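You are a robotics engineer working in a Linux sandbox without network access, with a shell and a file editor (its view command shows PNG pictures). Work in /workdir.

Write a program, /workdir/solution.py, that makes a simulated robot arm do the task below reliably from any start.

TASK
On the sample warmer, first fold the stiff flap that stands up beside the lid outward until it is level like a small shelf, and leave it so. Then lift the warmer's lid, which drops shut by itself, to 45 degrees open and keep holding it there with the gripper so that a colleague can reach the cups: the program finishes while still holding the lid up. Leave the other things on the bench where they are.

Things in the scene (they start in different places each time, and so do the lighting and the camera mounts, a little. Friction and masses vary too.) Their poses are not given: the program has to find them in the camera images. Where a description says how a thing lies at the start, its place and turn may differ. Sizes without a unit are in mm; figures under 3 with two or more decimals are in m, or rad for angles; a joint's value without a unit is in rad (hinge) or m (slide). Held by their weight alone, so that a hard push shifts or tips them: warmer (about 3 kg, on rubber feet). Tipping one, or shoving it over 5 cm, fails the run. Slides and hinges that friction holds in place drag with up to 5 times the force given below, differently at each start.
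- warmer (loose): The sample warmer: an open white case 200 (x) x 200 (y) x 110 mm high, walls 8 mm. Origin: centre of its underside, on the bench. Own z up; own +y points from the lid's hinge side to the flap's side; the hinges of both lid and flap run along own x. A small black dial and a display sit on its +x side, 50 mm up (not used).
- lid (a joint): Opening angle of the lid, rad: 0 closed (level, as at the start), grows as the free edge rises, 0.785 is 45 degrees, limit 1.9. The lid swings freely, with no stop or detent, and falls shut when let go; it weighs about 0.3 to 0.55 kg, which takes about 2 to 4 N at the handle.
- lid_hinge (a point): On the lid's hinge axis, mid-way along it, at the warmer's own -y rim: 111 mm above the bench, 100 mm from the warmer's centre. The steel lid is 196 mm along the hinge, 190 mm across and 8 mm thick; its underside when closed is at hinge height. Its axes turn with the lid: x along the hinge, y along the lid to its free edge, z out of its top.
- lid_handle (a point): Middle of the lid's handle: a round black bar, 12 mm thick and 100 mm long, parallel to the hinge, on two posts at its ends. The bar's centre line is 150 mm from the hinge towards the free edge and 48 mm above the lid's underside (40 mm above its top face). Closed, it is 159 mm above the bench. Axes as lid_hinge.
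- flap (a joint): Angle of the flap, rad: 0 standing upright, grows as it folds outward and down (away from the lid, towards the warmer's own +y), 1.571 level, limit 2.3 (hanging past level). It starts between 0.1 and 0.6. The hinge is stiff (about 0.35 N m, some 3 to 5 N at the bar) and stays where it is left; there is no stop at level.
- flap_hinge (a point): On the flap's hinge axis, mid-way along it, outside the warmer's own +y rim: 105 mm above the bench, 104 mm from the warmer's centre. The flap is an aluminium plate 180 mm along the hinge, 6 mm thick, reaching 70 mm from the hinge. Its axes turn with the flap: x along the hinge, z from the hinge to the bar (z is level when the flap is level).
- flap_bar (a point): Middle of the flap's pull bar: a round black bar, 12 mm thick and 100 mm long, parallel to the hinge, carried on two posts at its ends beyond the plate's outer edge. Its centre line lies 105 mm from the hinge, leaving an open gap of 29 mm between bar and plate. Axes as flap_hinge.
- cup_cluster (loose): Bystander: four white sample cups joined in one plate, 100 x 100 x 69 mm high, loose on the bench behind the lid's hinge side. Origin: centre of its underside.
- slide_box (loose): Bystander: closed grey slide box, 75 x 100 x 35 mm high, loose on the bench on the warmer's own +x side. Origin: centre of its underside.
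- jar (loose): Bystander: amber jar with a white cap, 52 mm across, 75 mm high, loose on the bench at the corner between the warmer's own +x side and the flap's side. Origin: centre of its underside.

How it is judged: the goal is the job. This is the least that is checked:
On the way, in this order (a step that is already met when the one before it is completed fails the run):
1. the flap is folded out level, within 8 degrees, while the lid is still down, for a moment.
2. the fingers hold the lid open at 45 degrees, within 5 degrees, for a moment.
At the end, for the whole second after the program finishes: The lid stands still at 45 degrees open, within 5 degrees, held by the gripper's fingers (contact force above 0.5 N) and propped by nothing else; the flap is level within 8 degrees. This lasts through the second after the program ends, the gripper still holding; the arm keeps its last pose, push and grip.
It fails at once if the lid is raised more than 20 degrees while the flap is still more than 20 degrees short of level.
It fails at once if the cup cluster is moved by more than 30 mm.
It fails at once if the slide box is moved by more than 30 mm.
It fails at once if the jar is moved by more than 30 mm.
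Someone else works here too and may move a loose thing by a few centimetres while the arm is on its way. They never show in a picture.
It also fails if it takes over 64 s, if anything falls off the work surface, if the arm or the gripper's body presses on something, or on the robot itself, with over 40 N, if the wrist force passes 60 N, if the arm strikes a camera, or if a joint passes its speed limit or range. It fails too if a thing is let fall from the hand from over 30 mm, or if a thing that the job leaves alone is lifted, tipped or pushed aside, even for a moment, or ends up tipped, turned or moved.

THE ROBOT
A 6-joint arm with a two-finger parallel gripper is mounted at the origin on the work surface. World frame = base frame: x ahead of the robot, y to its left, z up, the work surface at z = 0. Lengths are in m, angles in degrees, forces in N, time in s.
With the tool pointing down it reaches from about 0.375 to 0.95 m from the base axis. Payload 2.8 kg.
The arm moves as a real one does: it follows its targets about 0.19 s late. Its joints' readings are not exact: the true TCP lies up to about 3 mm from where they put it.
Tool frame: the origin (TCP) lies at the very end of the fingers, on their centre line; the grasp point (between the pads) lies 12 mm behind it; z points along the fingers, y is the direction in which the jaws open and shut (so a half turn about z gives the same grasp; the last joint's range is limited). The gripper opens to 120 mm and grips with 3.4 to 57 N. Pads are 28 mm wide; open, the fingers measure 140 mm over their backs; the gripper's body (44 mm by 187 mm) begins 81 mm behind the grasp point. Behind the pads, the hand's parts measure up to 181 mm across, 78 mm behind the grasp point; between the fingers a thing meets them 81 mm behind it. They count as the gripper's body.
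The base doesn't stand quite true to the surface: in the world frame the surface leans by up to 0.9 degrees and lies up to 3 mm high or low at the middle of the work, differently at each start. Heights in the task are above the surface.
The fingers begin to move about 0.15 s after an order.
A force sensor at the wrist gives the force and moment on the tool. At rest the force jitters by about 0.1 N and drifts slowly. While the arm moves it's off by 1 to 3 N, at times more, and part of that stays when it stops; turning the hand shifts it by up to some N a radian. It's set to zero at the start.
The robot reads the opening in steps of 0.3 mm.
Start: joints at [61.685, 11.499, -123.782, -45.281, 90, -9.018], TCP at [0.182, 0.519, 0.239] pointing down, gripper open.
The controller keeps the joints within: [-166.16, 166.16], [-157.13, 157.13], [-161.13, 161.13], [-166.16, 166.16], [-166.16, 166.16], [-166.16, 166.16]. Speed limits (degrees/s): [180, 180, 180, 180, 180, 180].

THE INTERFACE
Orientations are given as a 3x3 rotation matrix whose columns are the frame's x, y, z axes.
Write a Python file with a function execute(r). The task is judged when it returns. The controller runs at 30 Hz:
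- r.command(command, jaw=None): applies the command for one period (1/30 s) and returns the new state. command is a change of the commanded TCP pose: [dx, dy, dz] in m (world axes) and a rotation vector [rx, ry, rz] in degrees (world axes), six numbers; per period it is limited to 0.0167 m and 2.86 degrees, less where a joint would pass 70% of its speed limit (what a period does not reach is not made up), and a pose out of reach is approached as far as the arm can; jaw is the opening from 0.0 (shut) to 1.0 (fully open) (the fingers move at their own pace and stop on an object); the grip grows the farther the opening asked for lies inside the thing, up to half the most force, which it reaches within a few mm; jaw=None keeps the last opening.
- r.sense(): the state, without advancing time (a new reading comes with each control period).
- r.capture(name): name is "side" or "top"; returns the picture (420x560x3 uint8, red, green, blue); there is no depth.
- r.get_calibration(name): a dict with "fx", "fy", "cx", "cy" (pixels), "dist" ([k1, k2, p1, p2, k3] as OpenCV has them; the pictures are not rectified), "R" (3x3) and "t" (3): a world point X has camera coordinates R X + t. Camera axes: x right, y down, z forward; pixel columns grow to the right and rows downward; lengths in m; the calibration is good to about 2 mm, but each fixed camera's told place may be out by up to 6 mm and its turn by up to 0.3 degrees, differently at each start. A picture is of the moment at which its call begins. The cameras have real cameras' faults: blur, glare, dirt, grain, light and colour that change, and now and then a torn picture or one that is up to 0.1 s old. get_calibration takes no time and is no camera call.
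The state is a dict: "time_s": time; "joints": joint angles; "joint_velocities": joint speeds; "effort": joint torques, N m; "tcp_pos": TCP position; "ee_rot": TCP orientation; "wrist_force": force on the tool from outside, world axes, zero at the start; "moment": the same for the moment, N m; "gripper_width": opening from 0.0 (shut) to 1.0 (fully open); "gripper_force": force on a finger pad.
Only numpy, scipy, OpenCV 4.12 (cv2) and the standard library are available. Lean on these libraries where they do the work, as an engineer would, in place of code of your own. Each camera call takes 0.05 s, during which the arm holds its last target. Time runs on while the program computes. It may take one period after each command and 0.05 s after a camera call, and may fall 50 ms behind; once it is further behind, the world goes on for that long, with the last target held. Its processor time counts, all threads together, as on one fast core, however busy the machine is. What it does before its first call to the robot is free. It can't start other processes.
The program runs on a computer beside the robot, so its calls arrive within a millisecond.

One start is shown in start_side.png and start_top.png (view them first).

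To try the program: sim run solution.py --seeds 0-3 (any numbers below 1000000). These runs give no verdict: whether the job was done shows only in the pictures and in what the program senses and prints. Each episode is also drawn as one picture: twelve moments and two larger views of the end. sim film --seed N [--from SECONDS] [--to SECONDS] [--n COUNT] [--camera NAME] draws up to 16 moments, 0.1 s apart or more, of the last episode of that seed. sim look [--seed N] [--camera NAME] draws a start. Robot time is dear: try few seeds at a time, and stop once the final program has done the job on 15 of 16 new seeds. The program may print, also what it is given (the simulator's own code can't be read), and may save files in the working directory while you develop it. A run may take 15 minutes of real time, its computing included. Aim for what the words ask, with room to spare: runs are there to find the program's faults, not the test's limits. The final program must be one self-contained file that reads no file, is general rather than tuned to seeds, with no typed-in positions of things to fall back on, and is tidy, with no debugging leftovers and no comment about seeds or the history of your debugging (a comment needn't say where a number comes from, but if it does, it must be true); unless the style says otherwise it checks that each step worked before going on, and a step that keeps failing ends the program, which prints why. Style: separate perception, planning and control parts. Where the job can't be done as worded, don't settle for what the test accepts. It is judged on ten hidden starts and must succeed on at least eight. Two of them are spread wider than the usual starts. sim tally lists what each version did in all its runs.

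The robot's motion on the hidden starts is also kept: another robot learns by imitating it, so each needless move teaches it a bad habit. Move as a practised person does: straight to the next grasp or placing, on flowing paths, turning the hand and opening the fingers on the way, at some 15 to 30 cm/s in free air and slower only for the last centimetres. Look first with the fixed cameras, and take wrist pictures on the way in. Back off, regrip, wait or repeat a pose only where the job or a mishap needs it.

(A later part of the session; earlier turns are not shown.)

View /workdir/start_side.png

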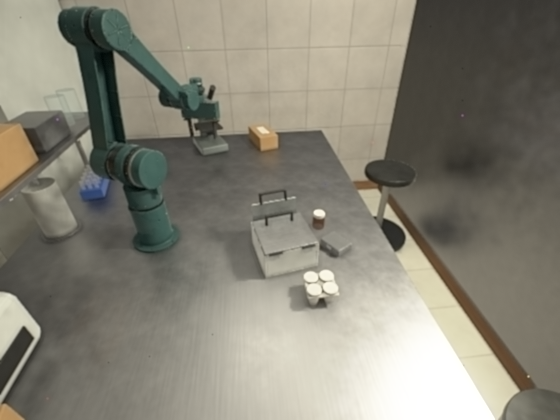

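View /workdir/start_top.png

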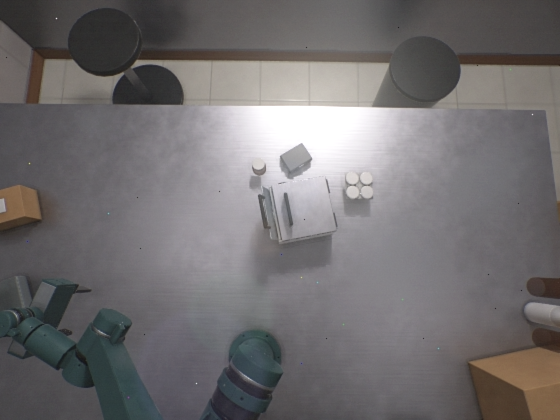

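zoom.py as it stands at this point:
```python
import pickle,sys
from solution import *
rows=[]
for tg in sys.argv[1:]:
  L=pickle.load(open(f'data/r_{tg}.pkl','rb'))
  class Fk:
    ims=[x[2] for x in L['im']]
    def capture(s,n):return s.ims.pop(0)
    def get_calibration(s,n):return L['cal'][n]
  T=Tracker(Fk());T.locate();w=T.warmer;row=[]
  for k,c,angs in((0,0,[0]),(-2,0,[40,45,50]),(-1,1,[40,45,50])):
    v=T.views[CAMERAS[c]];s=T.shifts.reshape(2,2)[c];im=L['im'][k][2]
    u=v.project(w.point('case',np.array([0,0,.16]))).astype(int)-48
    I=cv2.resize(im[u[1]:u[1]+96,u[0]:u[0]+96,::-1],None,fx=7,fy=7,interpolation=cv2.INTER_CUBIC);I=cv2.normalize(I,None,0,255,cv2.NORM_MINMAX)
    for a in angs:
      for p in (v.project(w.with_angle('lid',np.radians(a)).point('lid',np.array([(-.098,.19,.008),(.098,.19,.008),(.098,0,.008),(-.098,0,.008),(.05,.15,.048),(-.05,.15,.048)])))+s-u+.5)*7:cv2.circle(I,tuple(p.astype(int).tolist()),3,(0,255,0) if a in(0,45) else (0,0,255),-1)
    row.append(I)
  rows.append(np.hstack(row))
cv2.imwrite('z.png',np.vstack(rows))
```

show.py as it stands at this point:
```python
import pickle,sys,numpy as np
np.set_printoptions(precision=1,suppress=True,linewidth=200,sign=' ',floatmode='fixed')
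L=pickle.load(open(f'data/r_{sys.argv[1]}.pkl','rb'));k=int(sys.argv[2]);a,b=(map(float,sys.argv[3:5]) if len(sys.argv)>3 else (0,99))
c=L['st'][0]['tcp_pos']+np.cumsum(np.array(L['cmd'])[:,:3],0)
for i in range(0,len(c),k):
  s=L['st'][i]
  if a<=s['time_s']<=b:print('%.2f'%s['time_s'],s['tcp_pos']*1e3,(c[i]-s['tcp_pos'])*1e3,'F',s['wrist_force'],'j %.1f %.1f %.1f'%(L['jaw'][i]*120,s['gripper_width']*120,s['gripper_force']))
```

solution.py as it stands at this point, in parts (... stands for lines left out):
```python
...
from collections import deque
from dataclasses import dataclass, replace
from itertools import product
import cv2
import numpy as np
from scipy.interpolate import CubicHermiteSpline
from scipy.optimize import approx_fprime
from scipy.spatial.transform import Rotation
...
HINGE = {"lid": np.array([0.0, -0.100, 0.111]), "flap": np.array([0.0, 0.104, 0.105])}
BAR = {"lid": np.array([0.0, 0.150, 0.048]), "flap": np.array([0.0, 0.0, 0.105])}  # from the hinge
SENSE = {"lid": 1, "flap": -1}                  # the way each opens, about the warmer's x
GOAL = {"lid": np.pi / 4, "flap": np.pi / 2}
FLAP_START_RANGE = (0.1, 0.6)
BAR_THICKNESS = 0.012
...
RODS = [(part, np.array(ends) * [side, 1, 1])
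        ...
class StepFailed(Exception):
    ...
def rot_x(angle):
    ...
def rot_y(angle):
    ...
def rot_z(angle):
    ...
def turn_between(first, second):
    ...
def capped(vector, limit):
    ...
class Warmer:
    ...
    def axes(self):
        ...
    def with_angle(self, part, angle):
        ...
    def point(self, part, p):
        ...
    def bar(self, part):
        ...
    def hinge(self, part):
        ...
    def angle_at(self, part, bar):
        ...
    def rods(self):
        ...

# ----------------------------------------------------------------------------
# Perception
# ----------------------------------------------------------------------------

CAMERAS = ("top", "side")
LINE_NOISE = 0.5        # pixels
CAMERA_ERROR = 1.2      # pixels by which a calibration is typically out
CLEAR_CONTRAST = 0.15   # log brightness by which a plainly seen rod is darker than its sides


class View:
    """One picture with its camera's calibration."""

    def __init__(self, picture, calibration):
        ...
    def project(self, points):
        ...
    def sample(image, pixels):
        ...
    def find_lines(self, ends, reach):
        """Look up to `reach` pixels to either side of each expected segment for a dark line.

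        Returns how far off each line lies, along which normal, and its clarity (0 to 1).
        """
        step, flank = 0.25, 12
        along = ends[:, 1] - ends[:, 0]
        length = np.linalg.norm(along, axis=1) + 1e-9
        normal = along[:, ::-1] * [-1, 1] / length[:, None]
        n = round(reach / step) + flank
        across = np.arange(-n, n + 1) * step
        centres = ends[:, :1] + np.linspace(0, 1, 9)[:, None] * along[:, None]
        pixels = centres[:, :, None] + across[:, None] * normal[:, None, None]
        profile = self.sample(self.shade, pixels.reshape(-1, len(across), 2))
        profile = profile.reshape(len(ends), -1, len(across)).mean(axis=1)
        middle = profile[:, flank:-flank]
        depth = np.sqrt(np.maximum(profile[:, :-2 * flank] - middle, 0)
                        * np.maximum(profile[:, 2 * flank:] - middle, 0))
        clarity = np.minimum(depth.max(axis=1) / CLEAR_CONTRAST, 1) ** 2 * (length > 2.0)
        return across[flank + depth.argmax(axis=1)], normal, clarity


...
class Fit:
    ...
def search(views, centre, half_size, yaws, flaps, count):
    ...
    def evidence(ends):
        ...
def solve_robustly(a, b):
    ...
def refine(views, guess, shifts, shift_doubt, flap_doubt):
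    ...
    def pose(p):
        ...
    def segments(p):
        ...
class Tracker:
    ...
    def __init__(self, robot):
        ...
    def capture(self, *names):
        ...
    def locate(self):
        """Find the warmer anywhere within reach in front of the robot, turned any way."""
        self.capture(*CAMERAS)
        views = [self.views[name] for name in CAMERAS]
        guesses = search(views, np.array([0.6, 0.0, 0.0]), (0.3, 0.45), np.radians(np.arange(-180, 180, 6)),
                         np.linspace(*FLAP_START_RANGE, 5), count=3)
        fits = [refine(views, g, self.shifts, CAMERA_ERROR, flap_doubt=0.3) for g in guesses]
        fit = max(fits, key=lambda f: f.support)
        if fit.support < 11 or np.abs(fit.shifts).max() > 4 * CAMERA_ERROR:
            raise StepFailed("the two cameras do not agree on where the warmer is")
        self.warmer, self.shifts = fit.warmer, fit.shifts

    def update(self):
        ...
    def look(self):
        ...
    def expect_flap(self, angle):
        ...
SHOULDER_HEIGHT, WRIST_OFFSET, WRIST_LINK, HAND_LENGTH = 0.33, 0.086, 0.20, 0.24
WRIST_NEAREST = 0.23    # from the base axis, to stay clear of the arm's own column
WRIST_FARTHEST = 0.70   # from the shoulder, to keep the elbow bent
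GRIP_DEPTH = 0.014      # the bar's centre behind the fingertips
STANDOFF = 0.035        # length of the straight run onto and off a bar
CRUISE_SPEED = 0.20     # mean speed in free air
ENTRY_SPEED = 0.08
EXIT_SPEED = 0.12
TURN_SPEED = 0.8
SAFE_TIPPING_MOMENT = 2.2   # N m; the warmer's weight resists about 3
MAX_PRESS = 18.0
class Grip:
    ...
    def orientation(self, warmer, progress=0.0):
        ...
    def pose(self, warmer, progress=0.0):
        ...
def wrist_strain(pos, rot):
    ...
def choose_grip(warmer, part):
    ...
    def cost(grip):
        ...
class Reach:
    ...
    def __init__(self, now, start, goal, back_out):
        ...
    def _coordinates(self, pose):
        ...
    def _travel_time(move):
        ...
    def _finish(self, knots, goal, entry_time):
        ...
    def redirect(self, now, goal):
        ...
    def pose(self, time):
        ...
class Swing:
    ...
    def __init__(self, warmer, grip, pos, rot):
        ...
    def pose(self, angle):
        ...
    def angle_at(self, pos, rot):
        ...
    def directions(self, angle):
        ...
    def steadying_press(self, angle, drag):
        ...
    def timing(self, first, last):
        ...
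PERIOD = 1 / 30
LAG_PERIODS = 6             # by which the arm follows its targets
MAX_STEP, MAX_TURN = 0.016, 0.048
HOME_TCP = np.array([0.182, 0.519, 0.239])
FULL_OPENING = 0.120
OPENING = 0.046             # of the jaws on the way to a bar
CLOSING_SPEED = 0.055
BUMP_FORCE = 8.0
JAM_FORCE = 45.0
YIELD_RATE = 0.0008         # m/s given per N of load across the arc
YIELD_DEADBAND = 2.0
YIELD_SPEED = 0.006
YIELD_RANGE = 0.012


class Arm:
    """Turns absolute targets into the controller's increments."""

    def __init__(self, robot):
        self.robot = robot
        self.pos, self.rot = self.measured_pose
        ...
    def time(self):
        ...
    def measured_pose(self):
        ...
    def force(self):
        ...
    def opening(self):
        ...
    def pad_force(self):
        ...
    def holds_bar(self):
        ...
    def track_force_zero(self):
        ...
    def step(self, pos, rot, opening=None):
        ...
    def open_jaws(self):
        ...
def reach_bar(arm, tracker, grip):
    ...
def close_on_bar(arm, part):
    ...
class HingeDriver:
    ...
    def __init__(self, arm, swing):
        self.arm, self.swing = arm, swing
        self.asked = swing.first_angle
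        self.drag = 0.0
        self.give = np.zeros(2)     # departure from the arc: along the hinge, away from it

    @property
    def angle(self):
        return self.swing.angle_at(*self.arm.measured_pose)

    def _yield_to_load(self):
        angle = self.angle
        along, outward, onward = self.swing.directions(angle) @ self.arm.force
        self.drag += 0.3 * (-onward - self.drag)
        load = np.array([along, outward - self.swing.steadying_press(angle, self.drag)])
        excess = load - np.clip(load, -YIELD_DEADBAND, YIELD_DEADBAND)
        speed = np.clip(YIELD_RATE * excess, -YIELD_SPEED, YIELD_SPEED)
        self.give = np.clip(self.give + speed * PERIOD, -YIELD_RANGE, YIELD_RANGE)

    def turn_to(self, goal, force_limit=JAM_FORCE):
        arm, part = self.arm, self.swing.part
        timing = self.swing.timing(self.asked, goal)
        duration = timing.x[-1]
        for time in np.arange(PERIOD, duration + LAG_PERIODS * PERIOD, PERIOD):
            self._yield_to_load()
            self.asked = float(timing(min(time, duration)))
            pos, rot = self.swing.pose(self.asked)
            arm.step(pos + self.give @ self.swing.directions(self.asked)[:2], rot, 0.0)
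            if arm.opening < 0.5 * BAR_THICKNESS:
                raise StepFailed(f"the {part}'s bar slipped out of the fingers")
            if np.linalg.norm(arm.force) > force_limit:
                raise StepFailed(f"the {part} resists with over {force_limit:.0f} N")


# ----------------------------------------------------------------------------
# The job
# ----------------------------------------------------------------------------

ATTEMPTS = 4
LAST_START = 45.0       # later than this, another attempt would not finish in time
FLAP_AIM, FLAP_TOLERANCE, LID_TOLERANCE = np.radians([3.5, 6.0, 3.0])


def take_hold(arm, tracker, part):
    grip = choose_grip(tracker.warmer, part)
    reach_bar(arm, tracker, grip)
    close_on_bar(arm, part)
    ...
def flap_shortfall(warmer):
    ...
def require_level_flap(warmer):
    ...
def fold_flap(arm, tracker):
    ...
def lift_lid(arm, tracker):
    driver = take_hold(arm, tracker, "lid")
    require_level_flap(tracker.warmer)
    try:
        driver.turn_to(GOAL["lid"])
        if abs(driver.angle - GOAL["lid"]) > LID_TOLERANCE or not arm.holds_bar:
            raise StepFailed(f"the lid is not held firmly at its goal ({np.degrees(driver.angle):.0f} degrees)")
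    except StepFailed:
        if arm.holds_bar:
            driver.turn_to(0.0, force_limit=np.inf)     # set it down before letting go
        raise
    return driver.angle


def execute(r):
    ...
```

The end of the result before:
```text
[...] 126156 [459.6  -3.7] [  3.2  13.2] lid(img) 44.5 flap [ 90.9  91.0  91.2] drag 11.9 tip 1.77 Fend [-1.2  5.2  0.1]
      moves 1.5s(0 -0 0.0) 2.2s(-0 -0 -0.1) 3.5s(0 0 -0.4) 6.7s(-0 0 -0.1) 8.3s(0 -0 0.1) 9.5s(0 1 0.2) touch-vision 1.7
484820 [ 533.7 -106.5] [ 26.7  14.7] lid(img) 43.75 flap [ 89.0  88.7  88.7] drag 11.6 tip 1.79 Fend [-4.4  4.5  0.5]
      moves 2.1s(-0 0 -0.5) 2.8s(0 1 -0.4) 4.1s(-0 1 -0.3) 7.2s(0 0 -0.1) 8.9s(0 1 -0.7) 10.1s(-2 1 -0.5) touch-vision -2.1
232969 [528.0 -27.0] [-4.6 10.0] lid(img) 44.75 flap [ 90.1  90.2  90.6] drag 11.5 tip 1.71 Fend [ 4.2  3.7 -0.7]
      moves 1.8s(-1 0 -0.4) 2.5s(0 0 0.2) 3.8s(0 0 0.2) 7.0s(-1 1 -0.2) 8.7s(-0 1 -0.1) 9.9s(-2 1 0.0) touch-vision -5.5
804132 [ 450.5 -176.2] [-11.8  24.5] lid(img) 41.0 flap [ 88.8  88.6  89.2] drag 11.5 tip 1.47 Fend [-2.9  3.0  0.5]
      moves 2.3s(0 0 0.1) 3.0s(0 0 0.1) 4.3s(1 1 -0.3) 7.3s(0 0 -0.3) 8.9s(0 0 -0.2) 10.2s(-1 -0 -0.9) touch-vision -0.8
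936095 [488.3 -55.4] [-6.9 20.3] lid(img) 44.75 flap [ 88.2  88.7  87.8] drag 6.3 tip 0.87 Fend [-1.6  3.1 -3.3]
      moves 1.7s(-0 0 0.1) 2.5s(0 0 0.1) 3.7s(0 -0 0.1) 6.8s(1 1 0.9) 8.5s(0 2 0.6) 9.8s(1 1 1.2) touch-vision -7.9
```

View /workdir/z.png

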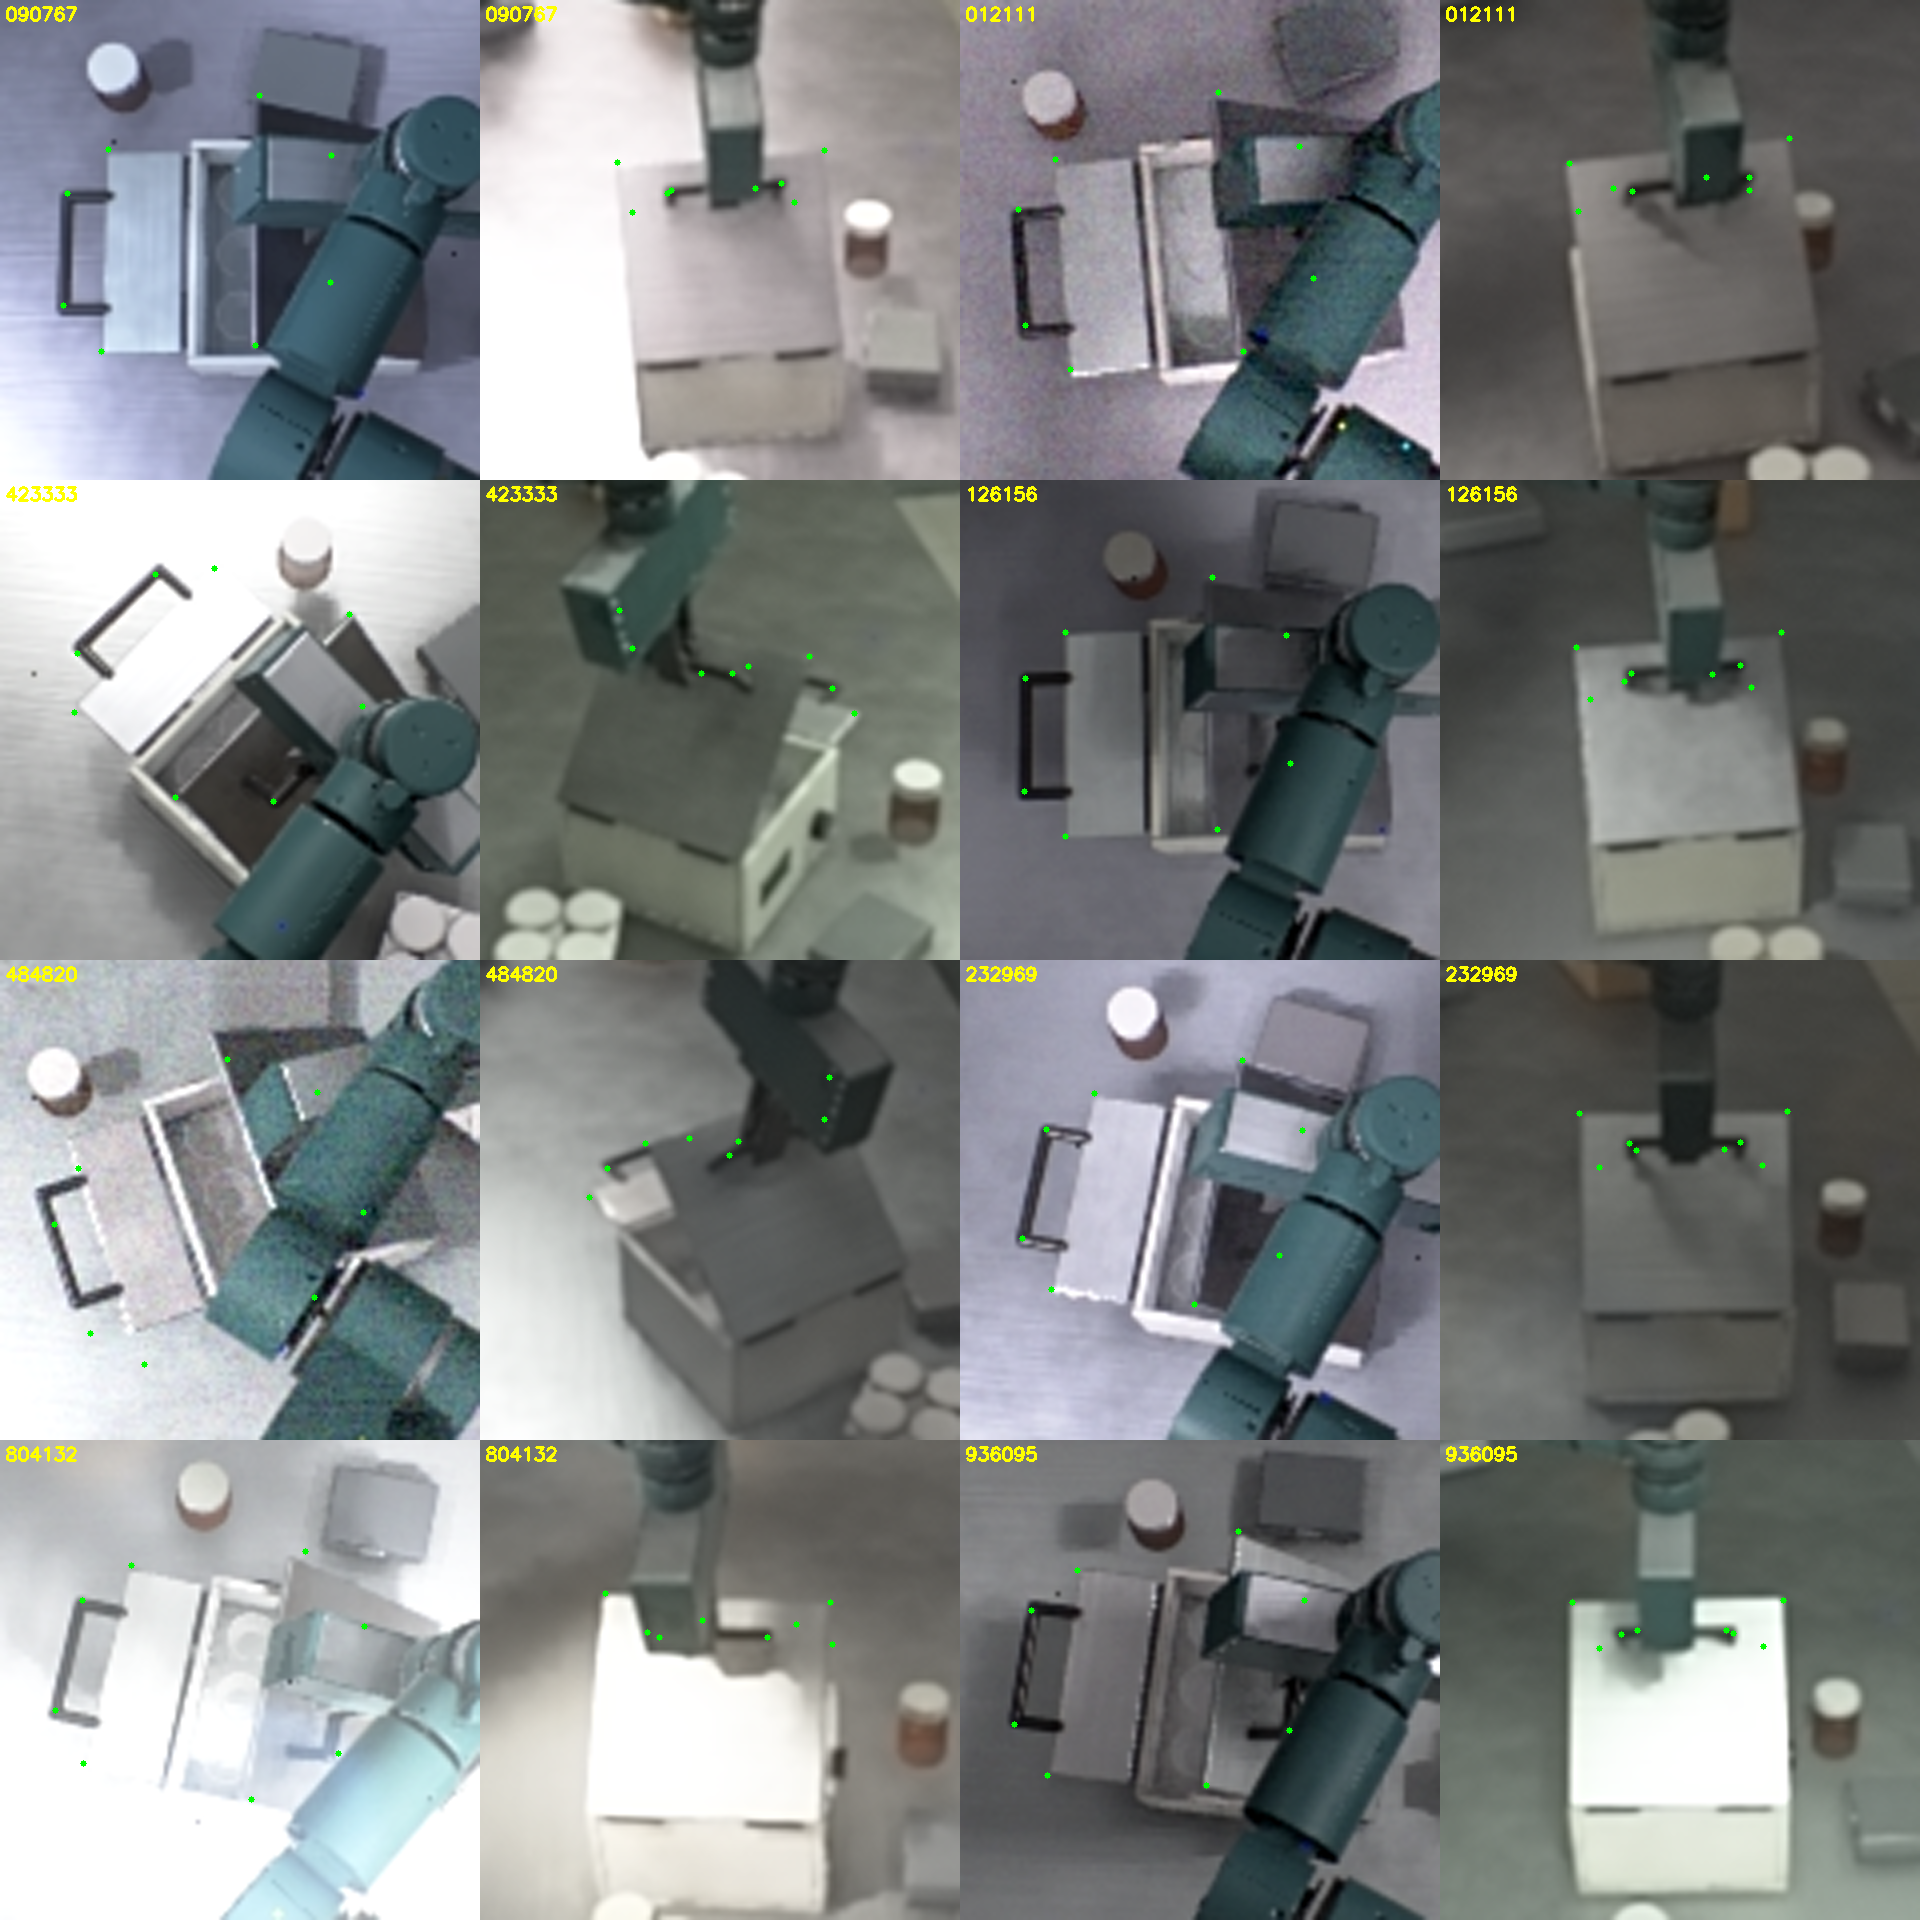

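```bash
cd /workdir; cat > t2.py <<'E'
import pickle,sys
from solution import *
np.set_printoptions(precision=1,suppress=True,linewidth=220,floatmode='fixed',sign=' ')
for tg in '012111 804132 126156 423333'.split():
  L=pickle.load(open(f'data/r_{tg}.pkl','rb'));S=L['st'];P=np.array([s['tcp_pos'] for s in S]);C=HOME_TCP+np.cumsum(np.array(L['cmd'])[:,:3],0)
  print(tg)
  for i in (-30,-20,-14,-10,-7,-5,-3,-2,-1):print(i,(P[i]-P[-1])*1e3,(C[i]-P[-1])*1e3,S[i]['wrist_force'])
L=pickle.load(open(f'data/r_484820.pkl','rb'))
for k in (0,2,4):
  V=[View(x,L['cal'][n]) for t,n,x in L['im'][k:k+2]]
  for g in search(V,np.array([.6,0,0]),(.3,.45),np.radians(np.arange(-180,180,6)),np.linspace(.1,.6,5),3):
    f=refine(V,g,np.zeros(4),1.2,.3);print(g.origin*1e3,np.degrees([g.yaw,g.flap]),f.warmer.origin*1e3,f.shifts,f.support)
E
python3 t2.py; python3 zoom.py 484820 804132
```

View /workdir/z.png

```text
012111
-30 [ -2.4  39.2 -35.8] [  1.8  25.1 -18.2] [-1.6  8.2  7.3]
-20 [ -0.7  21.4 -16.3] [ 3.2  8.4 -2.0] [-0.9  5.7  4.3]
-14 [ 0.1 11.5 -8.0] [ 3.8  0.9  3.5] [ 0.0  3.0  1.8]
-10 [ 0.6  6.0 -4.0] [ 4.0 -2.1  5.4] [ 3.5  1.2 -2.9]
-7 [ 0.6  2.6 -1.7] [ 4.4 -3.0  5.6] [ 7.5 -1.7 -7.8]
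-5 [ 0.2  1.3 -0.8] [ 4.6 -3.1  5.3] [ 6.6 -1.5 -9.4]
-3 [ 0.1  0.5 -0.3] [ 4.9 -3.3  5.0] [ 6.5 -1.7 -9.2]
-2 [-0.0  0.2 -0.1] [ 5.0 -3.4  4.8] [ 6.8 -1.1 -9.7]
-1 [ 0.0  0.0  0.0] [ 5.1 -3.4  4.6] [  6.6  -1.3 -10.0]
804132
-30 [  8.4  36.6 -33.8] [  9.5  23.3 -18.9] [ 1.1  3.9  2.6]
-20 [  4.6  20.1 -15.7] [ 5.9  6.9 -3.7] [-0.5  4.6  4.0]
-14 [ 2.5 11.0 -7.8] [ 4.3 -0.2  1.8] [-0.5  5.0  4.1]
-10 [ 1.4  6.1 -4.1] [ 3.7 -2.9  3.9] [-1.2  4.0  3.2]
-7 [ 0.7  2.8 -1.9] [ 3.5 -3.6  4.5] [-3.5  4.7  4.0]
-5 [ 0.4  1.3 -0.9] [ 3.4 -3.5  4.7] [-4.7  4.9  3.8]
-3 [ 0.1  0.5 -0.4] [ 3.3 -3.4  4.8] [-2.8  4.5  2.1]
-2 [ 0.1  0.2 -0.2] [ 3.2 -3.4  4.8] [-2.2  3.8  1.0]
-1 [ 0.0  0.0  0.0] [ 3.2 -3.3  4.8] [-2.1  3.5  0.5]
126156
-30 [ -2.4  36.0 -33.1] [  2.6  24.2 -19.3] [ 4.1  6.3 -0.2]
-20 [ -1.3  20.0 -15.5] [ 3.7  7.6 -4.1] [-0.2  7.5  3.4]
-14 [-0.7 10.6 -7.5] [ 4.2  0.5  1.6] [-2.0  7.8  2.9]
-10 [-0.4  5.6 -3.8] [ 4.4 -2.2  3.6] [-0.0  6.0  2.4]
-7 [-0.2  2.8 -1.8] [ 4.4 -2.9  4.2] [ 0.0  5.3  1.8]
-5 [-0.1  1.1 -0.8] [ 4.4 -2.9  4.3] [-2.6  5.3  2.5]
-3 [-0.0  0.4 -0.3] [ 4.4 -2.9  4.4] [-2.3  5.5  1.2]
-2 [-0.0  0.2 -0.2] [ 4.4 -2.9  4.4] [-1.8  5.7  0.3]
-1 [ 0.0  0.0  0.0] [ 4.4 -2.9  4.4] [-1.5  5.1  0.1]
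423333
-30 [ 23.5  31.1 -33.3] [ 18.7  22.8 -18.5] [ 3.7  3.9 -0.0]
-20 [ 12.5  16.6 -14.8] [ 8.4  8.7 -3.7] [ 2.1  2.8 -0.7]
-14 [ 6.7  8.8 -7.2] [ 3.9  2.6  1.5] [-0.0  5.3 -1.9]
-10 [ 3.6  4.6 -3.6] [ 2.0  0.3  3.3] [-1.5  4.7 -2.0]
-7 [ 1.8  2.2 -1.7] [ 1.4 -0.2  3.8] [-2.2  5.5 -1.2]
-5 [ 0.9  1.1 -0.8] [ 1.2 -0.1  3.8] [-1.8  5.1 -1.8]
-3 [ 0.4  0.5 -0.3] [ 1.1 -0.0  3.8] [-1.1  4.2 -2.5]
-2 [ 0.2  0.2 -0.2] [ 1.1  0.0  3.8] [-0.6  3.2 -3.0]
-1 [ 0.0  0.0  0.0] [ 1.1  0.0  3.8] [-0.3  2.9 -3.8]
[ 540.0 -100.0    0.0] [ 24.0  12.9] [ 533.7 -106.5    0.0] [ 1.0  1.7  1.8 -1.0] 17.0
[550.0 -95.0   0.0] [ 30.0  12.9] [546.9 -98.3   0.0] [ 0.5 -1.0 -1.3  0.4] 17.0
[ 535.0 -100.0    0.0] [ 18.0  12.9] [547.3 -98.1   0.0] [ 0.4 -1.1 -1.4  0.4] 17.0
[ 540.0 -100.0    0.0] [ 24.0  12.9] [ 534.1 -106.4    0.0] [ 0.9  1.6  1.7 -1.0] 17.0
[550.0 -95.0   0.0] [ 30.0  12.9] [546.8 -98.7   0.0] [ 0.4 -1.0 -1.3  0.4] 16.89803
[ 535.0 -100.0    0.0] [ 18.0  12.9] [547.9 -98.2   0.0] [ 0.4 -1.3 -1.5  0.5] 17.0
[ 540.0 -100.0    0.0] [ 24.0  12.9] [545.5 -98.6   0.0] [ 0.4 -0.7 -0.9  0.3] 16.0
[550.0 -95.0   0.0] [ 30.0  12.9] [546.3 -98.4   0.0] [ 0.5 -0.9 -1.1  0.4] 16.526163
[ 535.0 -100.0    0.0] [ 18.0  12.9] [546.5 -98.3   0.0] [ 0.4 -1.0 -1.3  0.5] 16.0
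```

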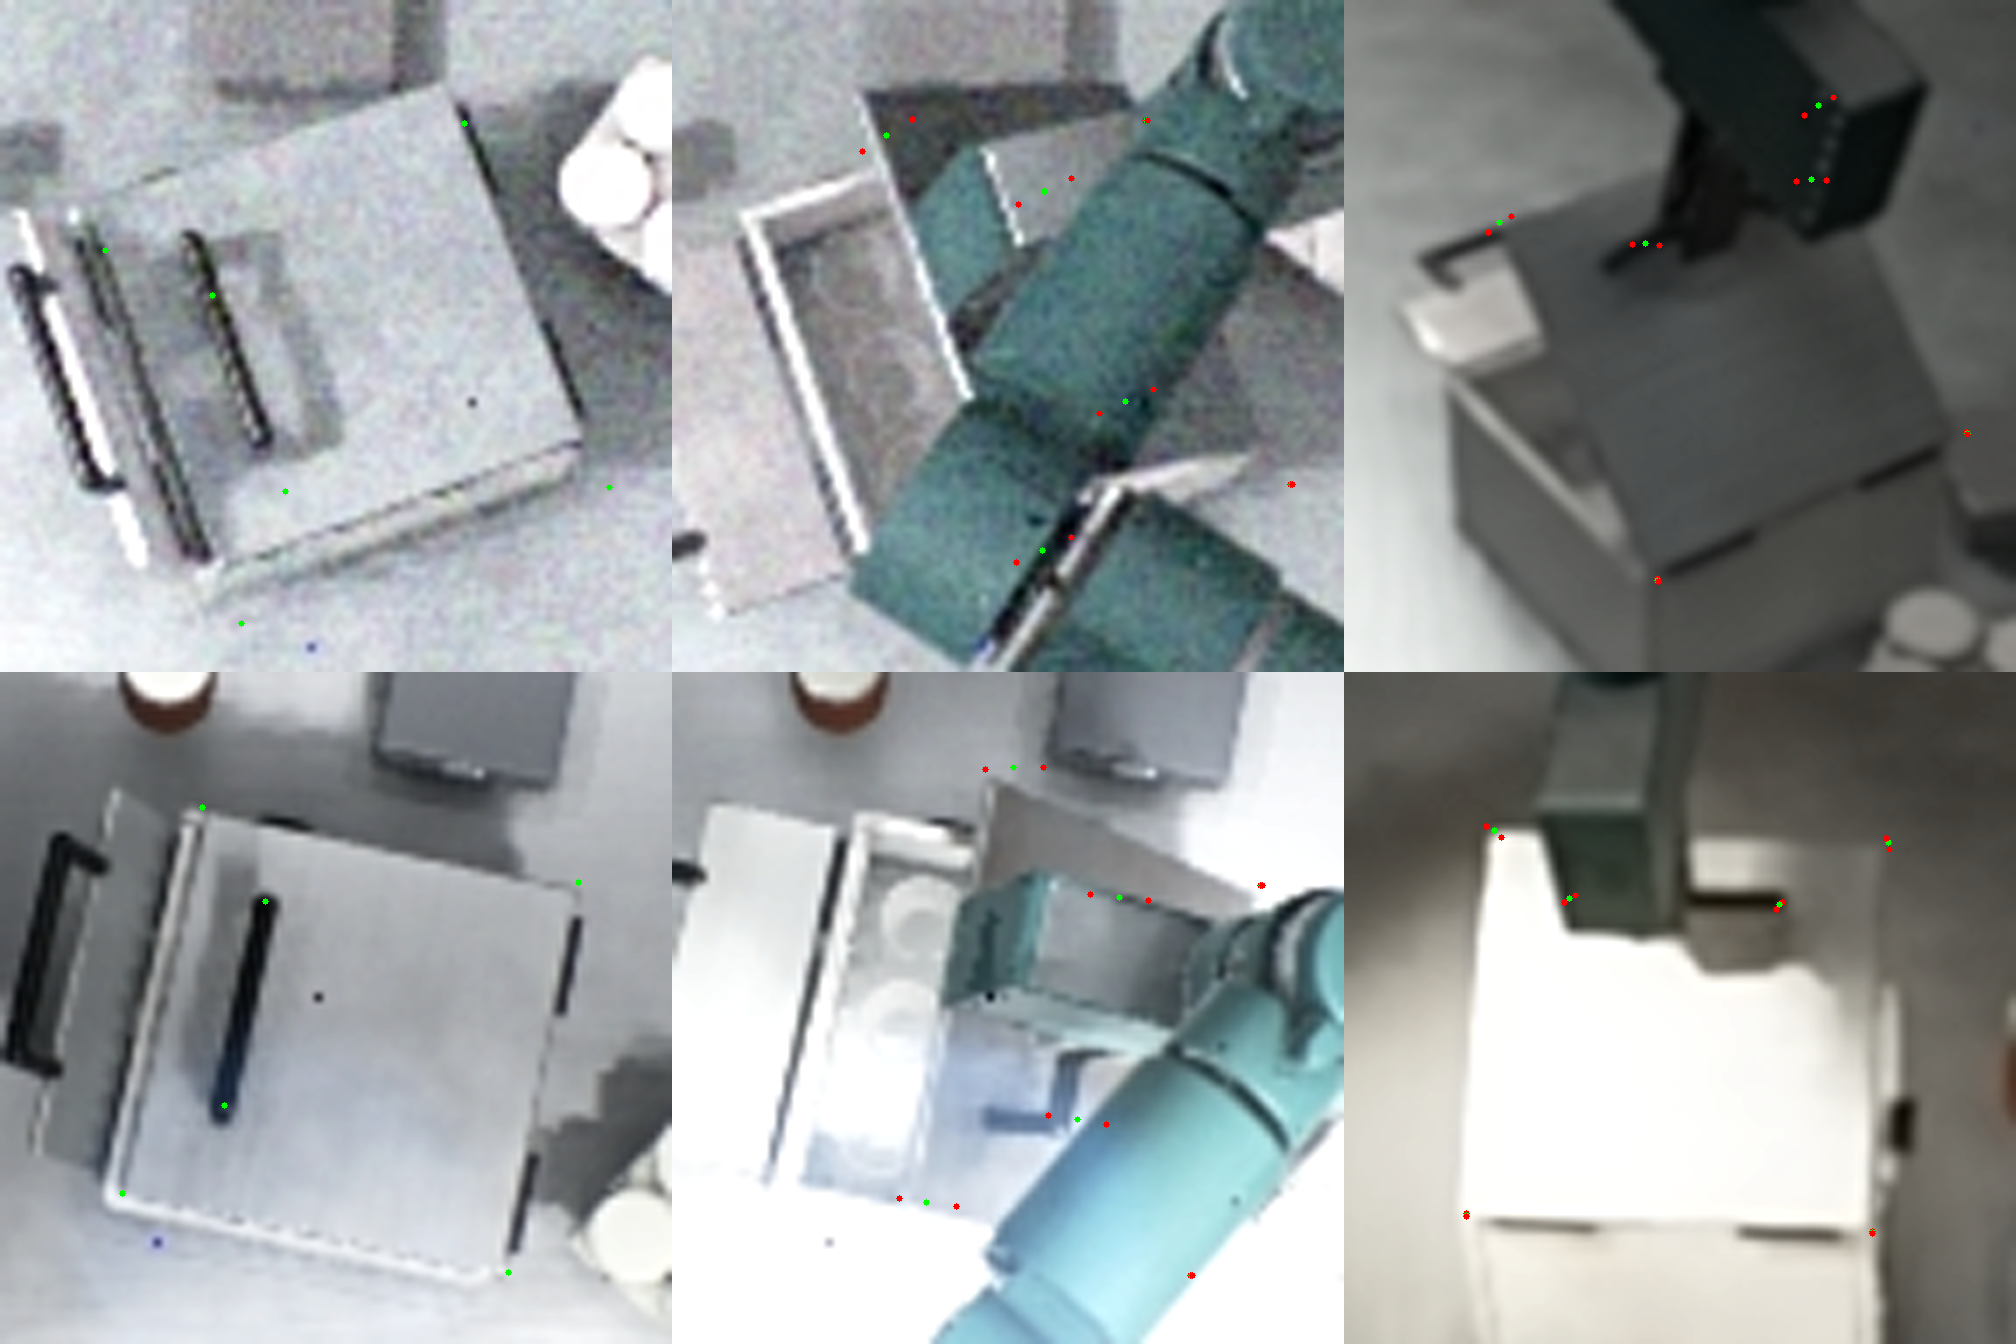

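```bash
cd /workdir; python3 - <<'E'
s=open('solution.py').read()
def R(a,b):
    global s
    assert s.count(a)==1,a
    s=s.replace(a,b)
R("(length > 2.0)","(length > SHORTEST_LINE)")
R("CAMERA_ERROR = 1.2 ","SHORTEST_LINE = 3.0     # pixels; a rod seen end-on tells nothing\nCAMERA_ERROR = 1.2 ")
R("key=lambda f: f.support)","key=lambda f: f.support - 0.2 * f.shifts @ f.shifts)")
R("""        self.drag = 0.0
""","""        self.sent = deque([self.asked] * LAG_PERIODS, maxlen=LAG_PERIODS)
        self.trail = 0.0            # angle by which the loaded arm stays behind its targets
        self.drag = 0.0
""")
R("""        self.drag += 0.3""","""        self.trail += 0.06 * (np.clip(self.sent[0] - angle, -0.06, 0.06) - self.trail)
        self.drag += 0.3""")
R("""            pos, rot = self.swing.pose(self.asked)
""","""            self.sent.append(self.asked + TRAIL_MAKE_UP * self.trail)
            pos, rot = self.swing.pose(self.sent[-1])
""")
s=s.replace("_yield_to_load","_feel_load")
R("YIELD_RANGE = 0.012\n","YIELD_RANGE = 0.012\nTRAIL_MAKE_UP = 0.6         # share of the arm's trailing that is made up by aiming ahead\n")
R('''over {force_limit:.0f} N")
''','''over {force_limit:.0f} N")

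    def come_to_rest(self):
        """Hold the target until the part has stopped moving, for a second at the most."""
        angles = [self.angle]
        while len(angles) < 5 or (np.ptp(angles[-5:]) > 0.001 and len(angles) * PERIOD < 1.0):
            self.arm.step(self.arm.pos, self.arm.rot)
            angles.append(self.angle)
''')
R('''        driver.turn_to(GOAL["lid"])
''','''        driver.turn_to(GOAL["lid"])
        driver.come_to_rest()
        if abs(driver.angle - GOAL["lid"]) > LID_AIM:
            driver.turn_to(2 * GOAL["lid"] - driver.angle)
            driver.come_to_rest()
''')
R("FLAP_AIM, FLAP_TOLERANCE, LID_TOLERANCE = np.radians([3.5, 6.0, 3.0])","FLAP_AIM, LID_AIM = np.radians([3.5, 2.0])              # beyond these, correct without letting go\nFLAP_TOLERANCE, LID_TOLERANCE = np.radians([6.0, 3.5])  # beyond these, the step has failed")
open('solution.py','w').write(s)
E
cat > inject.py <<'E'

_loc,_upd=Tracker.locate,Tracker.update
def _l(s):
    _loc(s);w=s.warmer;s.warmer=replace(w,origin=w.origin+w.axes@OFF,yaw=w.yaw+DYAW);s.n=0
def _u(s):
    s.n+=1
    return s.warmer if s.n<=BLIND else _upd(s)
Tracker.locate,Tracker.update=_l,_u
E
i=13; for c in "OFF=[.025,.035,0];DYAW=.15;BLIND=1" "OFF=[.0,.027,0];DYAW=0;BLIND=2"; do (cat solution.py inject.py; echo $c; cat logwrap.py) > inj.py; sim run inj.py --seeds $i; i=$((i+1)); done | tee out.txt; T=$(awk '$1=="log"{print $2}' out.txt); python3 audit.py $T; for t in $T; do python3 show.py $t 4 2.2 7;echo; done
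```

```text
seed 13: ran (15.06 s, 0.12 s of it while the program computed)
  peaks (forces smoothed over 0.04 s; joint_speed as a share of its limit): {'wrist_N': 17.4, 'joint_speed': 0.19}
  printed:
    Done: flap at 88.9 degrees, lid held at 45.7 degrees.
    log 781722
seed 13 drawn, picture: /workdir/pics/film_24_13.png
1 run
seed 14: ran (17.22 s, 0.15 s of it while the program computed)
  peaks (forces smoothed over 0.04 s; joint_speed as a share of its limit): {'wrist_N': 27.0, 'joint_speed': 0.35}
  printed:
    Trying again: the fingers bumped into something at the flap's bar.
    Done: flap at 88.6 degrees, lid held at 45.7 degrees.
    log 825168
seed 14 drawn, picture: /workdir/pics/film_25_14.png
1 run
781722 [574.8 -72.2] [-2.6 21.0] lid(img) 46.25 flap [ 88.7  87.9  89.1] drag 11.2 tip 1.49 Fend [-5.1  1.2 -5.1]
      moves 2.0s(-0 0 -0.2) 2.7s(-1 0 -0.2) 4.3s(-0 0 -0.1) 7.4s(-1 0 -0.1) 9.1s(-0 0 -0.0) 10.3s(-0 0 0.7) touch-vision -2.8
825168 [ 519.5 -122.1] [ 31.4  13.6] lid(img) 47.0 flap [ 90.1  88.9  88.7] drag 11.8 tip 1.51 Fend [-4.9  1.0 -8.4]
      moves 1.9s(0 -0 0.0) 2.7s(0 -0 0.1) 3.8s(-0 -0 -0.2) 5.0s(-0 -0 0.0) 6.2s(-1 0 -0.4) 9.4s(-2 2 -0.9) 11.1s(-2 1 -1.0) 12.3s(-3 1 -1.0) touch-vision -5.4
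2.33 [ 470.1  226.7  262.7] [ 36.4 -35.4  -4.2] F [ 0.1 -1.3 -1.2] j 46.0 46.0 0.0
2.46 [ 494.9  200.1  260.6] [ 32.7 -30.7  -4.7] F [ 0.0  0.6 -0.2] j 46.0 46.0 0.0
2.59 [ 516.2  176.8  257.5] [ 30.1 -26.9  -5.2] F [ 0.3 -0.4  1.4] j 46.0 46.0 0.0
2.73 [ 536.1  156.6  254.5] [ 25.6 -23.3  -7.2] F [ 2.7 -0.2 -0.4] j 46.0 46.0 0.0
2.96 [ 564.0  130.8  246.4] [ 15.5 -19.5  -9.3] F [ 0.7  0.8  0.6] j 46.0 46.0 0.0
3.09 [ 575.3  116.9  239.6] [  7.8 -17.9  -4.9] F [-1.0  0.8  0.1] j 46.0 46.0 0.0
3.23 [ 581.2  104.1  236.1] [  2.2 -16.6  -2.8] F [ 1.1  0.5  1.2] j 46.0 46.0 0.0
3.36 [ 583.6   92.5  235.1] [ -1.5 -14.1  -4.5] F [-0.1  0.7 -0.8] j 46.0 46.0 0.0
3.49 [ 585.1   82.8  234.5] [ -4.2  -9.8 -10.4] F [-0.8  1.8  0.4] j 46.0 46.0 0.0
3.62 [ 585.4   76.4  230.1] [ -4.6  -5.4 -16.0] F [ 0.8  0.6  0.0] j 46.0 46.0 0.0
3.76 [ 582.6   73.1  218.7] [ -1.9  -3.7 -13.4] F [-0.6  1.7  0.0] j 46.0 46.0 0.0
3.89 [ 581.9   71.1  209.4] [ -1.3  -3.1 -11.3] F [ 0.1  0.7  0.1] j 46.0 46.0 0.0
4.03 [ 581.6   69.6  201.6] [-1.0 -2.6 -9.0] F [-0.2 -0.4 -0.3] j 46.0 46.0 0.0
4.16 [ 581.4   68.4  195.6] [-0.9 -2.1 -6.6] F [ 1.0  0.4 -0.3] j 46.0 46.0 0.0
4.29 [ 581.3   67.6  191.5] [-0.7 -1.6 -3.8] F [ 0.3  0.2 -0.3] j 46.0 46.0 0.0
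4.53 [ 581.3   67.1  189.1] [-0.8 -1.1 -1.5] F [ 0.4  0.3 -0.1] j 32.5 46.0 0.0
4.66 [ 581.3   67.1  189.0] [-0.8 -1.0 -1.3] F [ 0.4  0.5 -0.1] j 25.2 36.8 0.0
4.79 [ 581.3   67.1  188.8] [-0.7 -1.0 -1.2] F [ 0.3  0.5  0.2] j 17.8 27.9 0.0
4.92 [ 581.2   67.1  188.8] [-0.7 -1.1 -1.2] F [ 0.5  0.6  0.1] j 10.5 20.4 0.0
5.06 [ 581.2   63.8  189.2] [-0.9 -1.6 -0.8] F [-4.2 -7.1  4.8] j 3.2 13.2 4.1
5.19 [ 581.3   63.2  189.3] [-1.3 -0.2 -0.8] F [-7.6 -0.8 11.3] j 0.0 11.5 28.4
5.33 [ 581.3   63.1  189.3] [-1.8  2.9 -1.3] F [-6.7  1.8 10.2] j 0.0 11.5 28.4
5.46 [ 581.0   62.8  189.5] [-1.5  8.1 -3.4] F [ 1.8  0.4  1.9] j 0.0 11.5 28.4
5.59 [ 581.1   64.0  188.8] [-1.2 13.3 -6.3] F [ 1.5 -4.9  4.9] j 0.0 11.5 28.5
5.72 [ 581.3   70.3  185.9] [-1.1 14.6 -8.5] F [-0.3 -4.8  7.3] j 0.0 11.5 28.5
5.86 [ 581.7   77.8  181.7] [ -1.2  15.0 -10.5] F [-3.7 -2.4 12.2] j 0.0 11.5 28.5
5.99 [ 582.0   85.8  176.1] [ -1.4  15.3 -12.4] F [-5.1 -1.4 16.9] j 0.0 11.5 28.5
6.12 [ 582.3   93.7  169.1] [ -1.7  15.1 -14.3] F [-4.4 -2.5 14.1] j 0.0 11.5 28.5
6.26 [ 582.6  102.0  160.7] [ -1.9  13.5 -15.9] F [-3.5 -1.5 14.1] j 0.0 11.5 28.4
6.39 [ 582.8  109.3  151.0] [ -2.0  11.5 -16.8] F [-2.7 -0.8 13.7] j 0.0 11.5 28.5
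6.53 [ 583.0  115.2  140.6] [ -2.1   9.4 -16.9] F [-0.4 -1.2 11.2] j 0.0 11.5 28.5
6.66 [ 583.2  119.5  130.0] [ -2.1   7.4 -16.3] F [-1.2 -1.3 10.5] j 0.0 11.5 28.5
6.79 [ 583.1  122.2  120.0] [ -2.0   6.0 -15.0] F [ 3.9 -0.6 11.4] j 0.0 11.5 28.5
6.92 [ 583.0  123.9  110.8] [ -1.9   4.9 -12.8] F [  1.2   0.7  11.0] j 0.0 11.5 28.5

2.22 [ 359.3  189.0  259.9] [ 26.7 -51.0  -2.6] F [-1.5  2.0  0.4] j 46.0 46.0 0.0
2.35 [ 379.3  153.7  262.4] [ 21.4 -44.9  -6.7] F [-0.8 -0.7  1.7] j 46.0 46.0 0.0
2.48 [ 394.5  122.6  260.8] [ 19.3 -40.1  -7.8] F [-0.8  1.0 -0.2] j 46.0 46.0 0.0
2.62 [ 406.2   94.9  257.6] [ 18.3 -35.6  -8.4] F [ 1.3  2.0  1.0] j 46.0 46.0 0.0
2.85 [ 424.2   57.4  251.2] [ 13.0 -28.7 -12.0] F [-0.4  0.9  0.8] j 46.0 46.0 0.0
2.98 [ 434.5   39.8  246.1] [  5.9 -22.1 -14.5] F [-1.4 -0.1  0.6] j 46.0 46.0 0.0
3.12 [ 440.7   26.3  238.4] [ -0.6 -14.1 -16.2] F [ 0.3 -0.5 -1.0] j 46.0 46.0 0.0
3.25 [ 445.4   18.7  232.1] [ -7.2  -9.0 -19.4] F [ 0.8  0.6  0.1] j 46.0 46.0 0.0
3.38 [ 441.6   15.0  220.5] [ -5.1  -7.5 -15.9] F [ 0.0  1.5 -0.2] j 46.0 46.0 0.0
3.52 [ 439.8   12.5  211.8] [ -4.6  -6.7 -13.8] F [ 1.1  0.1 -0.5] j 46.0 46.0 0.0
3.65 [ 438.5   11.8  204.7] [-0.4 -2.8  4.3] F [-0.7  5.3 -0.6] j 46.0 46.0 1.7
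3.78 [ 435.2   11.4  202.5] [ 3.6 -1.6  9.3] F [ 0.3  2.5 -3.4] j 46.0 46.0 1.2
4.02 [ 441.2   10.7  214.6] [-2.2 -0.6 -1.9] F [ 0.3  0.1  0.8] j 46.0 46.0 0.0
4.15 [ 440.5   12.0  215.8] [-0.6 -0.8  1.3] F [-0.8  0.0 -0.0] j 46.0 46.0 0.0
4.28 [ 441.5   13.8  219.8] [ 0.0 -0.6  5.0] F [-0.8  0.0 -0.3] j 46.0 46.0 0.0
4.42 [ 443.0   16.2  226.8] [ 0.8  0.0  9.3] F [-0.0  1.1 -1.5] j 46.0 46.0 0.0
4.55 [ 445.2   19.1  237.2] [  1.5   0.5  12.8] F [ 0.4  0.5  0.0] j 46.0 46.0 0.0
4.68 [ 448.4   22.2  250.0] [ 1.3 -2.8  8.0] F [-0.5 -0.3 -0.5] j 46.0 46.0 0.0
4.82 [ 451.5   23.0  259.5] [ 0.8 -7.5 -0.3] F [-0.7  0.8 -0.3] j 46.0 46.0 0.0
4.95 [ 453.5   22.6  262.5] [  0.9 -13.3  -7.4] F [-0.1  1.0 -0.5] j 46.0 46.0 0.0
5.18 [ 459.1   12.6  260.5] [ -3.1 -15.9 -20.7] F [-0.2 -0.1  0.7] j 46.0 46.0 0.0
5.32 [ 459.5    4.2  249.5] [ -4.2 -13.1 -20.5] F [-0.8  0.2 -0.2] j 46.0 46.0 0.0
5.45 [458.5  -2.3 237.7] [ -5.1  -9.8 -19.0] F [-1.5 -1.1  0.2] j 46.0 46.0 0.0
5.58 [457.2  -6.6 227.3] [ -5.6  -8.0 -17.6] F [ 1.1  0.4  0.1] j 46.0 46.0 0.0
5.72 [454.9  -9.5 217.3] [ -4.8  -7.0 -15.2] F [-0.8  0.1  0.2] j 46.0 46.0 0.0
5.85 [453.0 -11.8 208.9] [ -4.2  -6.4 -12.9] F [-0.6 -0.2 -0.0] j 46.0 46.0 0.0
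5.98 [451.6 -13.5 202.3] [ -3.6  -5.7 -10.5] F [-0.1  0.1 -0.1] j 46.0 46.0 0.0
6.12 [450.5 -14.8 197.5] [-3.0 -5.0 -8.0] F [-0.5  0.2 -0.4] j 46.0 46.0 0.0
6.35 [449.7 -15.8 193.9] [-2.3 -4.1 -4.6] F [-0.4  0.4  0.3] j 36.2 46.0 0.0
6.48 [449.7 -15.9 193.6] [-2.3 -4.0 -4.4] F [ 0.0  0.3  0.5] j 28.8 44.9 0.0
6.62 [449.7 -15.9 193.5] [-2.2 -4.0 -4.3] F [-0.0  0.2  0.2] j 21.5 31.9 0.0
6.75 [450.5 -18.2 194.2] [-1.1 -4.8 -4.6] F [ 7.7 -6.1 -6.4] j 14.2 24.2 4.4
6.88 [451.6 -20.8 194.5] [ 0.3 -6.2 -4.3] F [ 8.1 -5.7 -1.6] j 6.8 16.7 4.3
```

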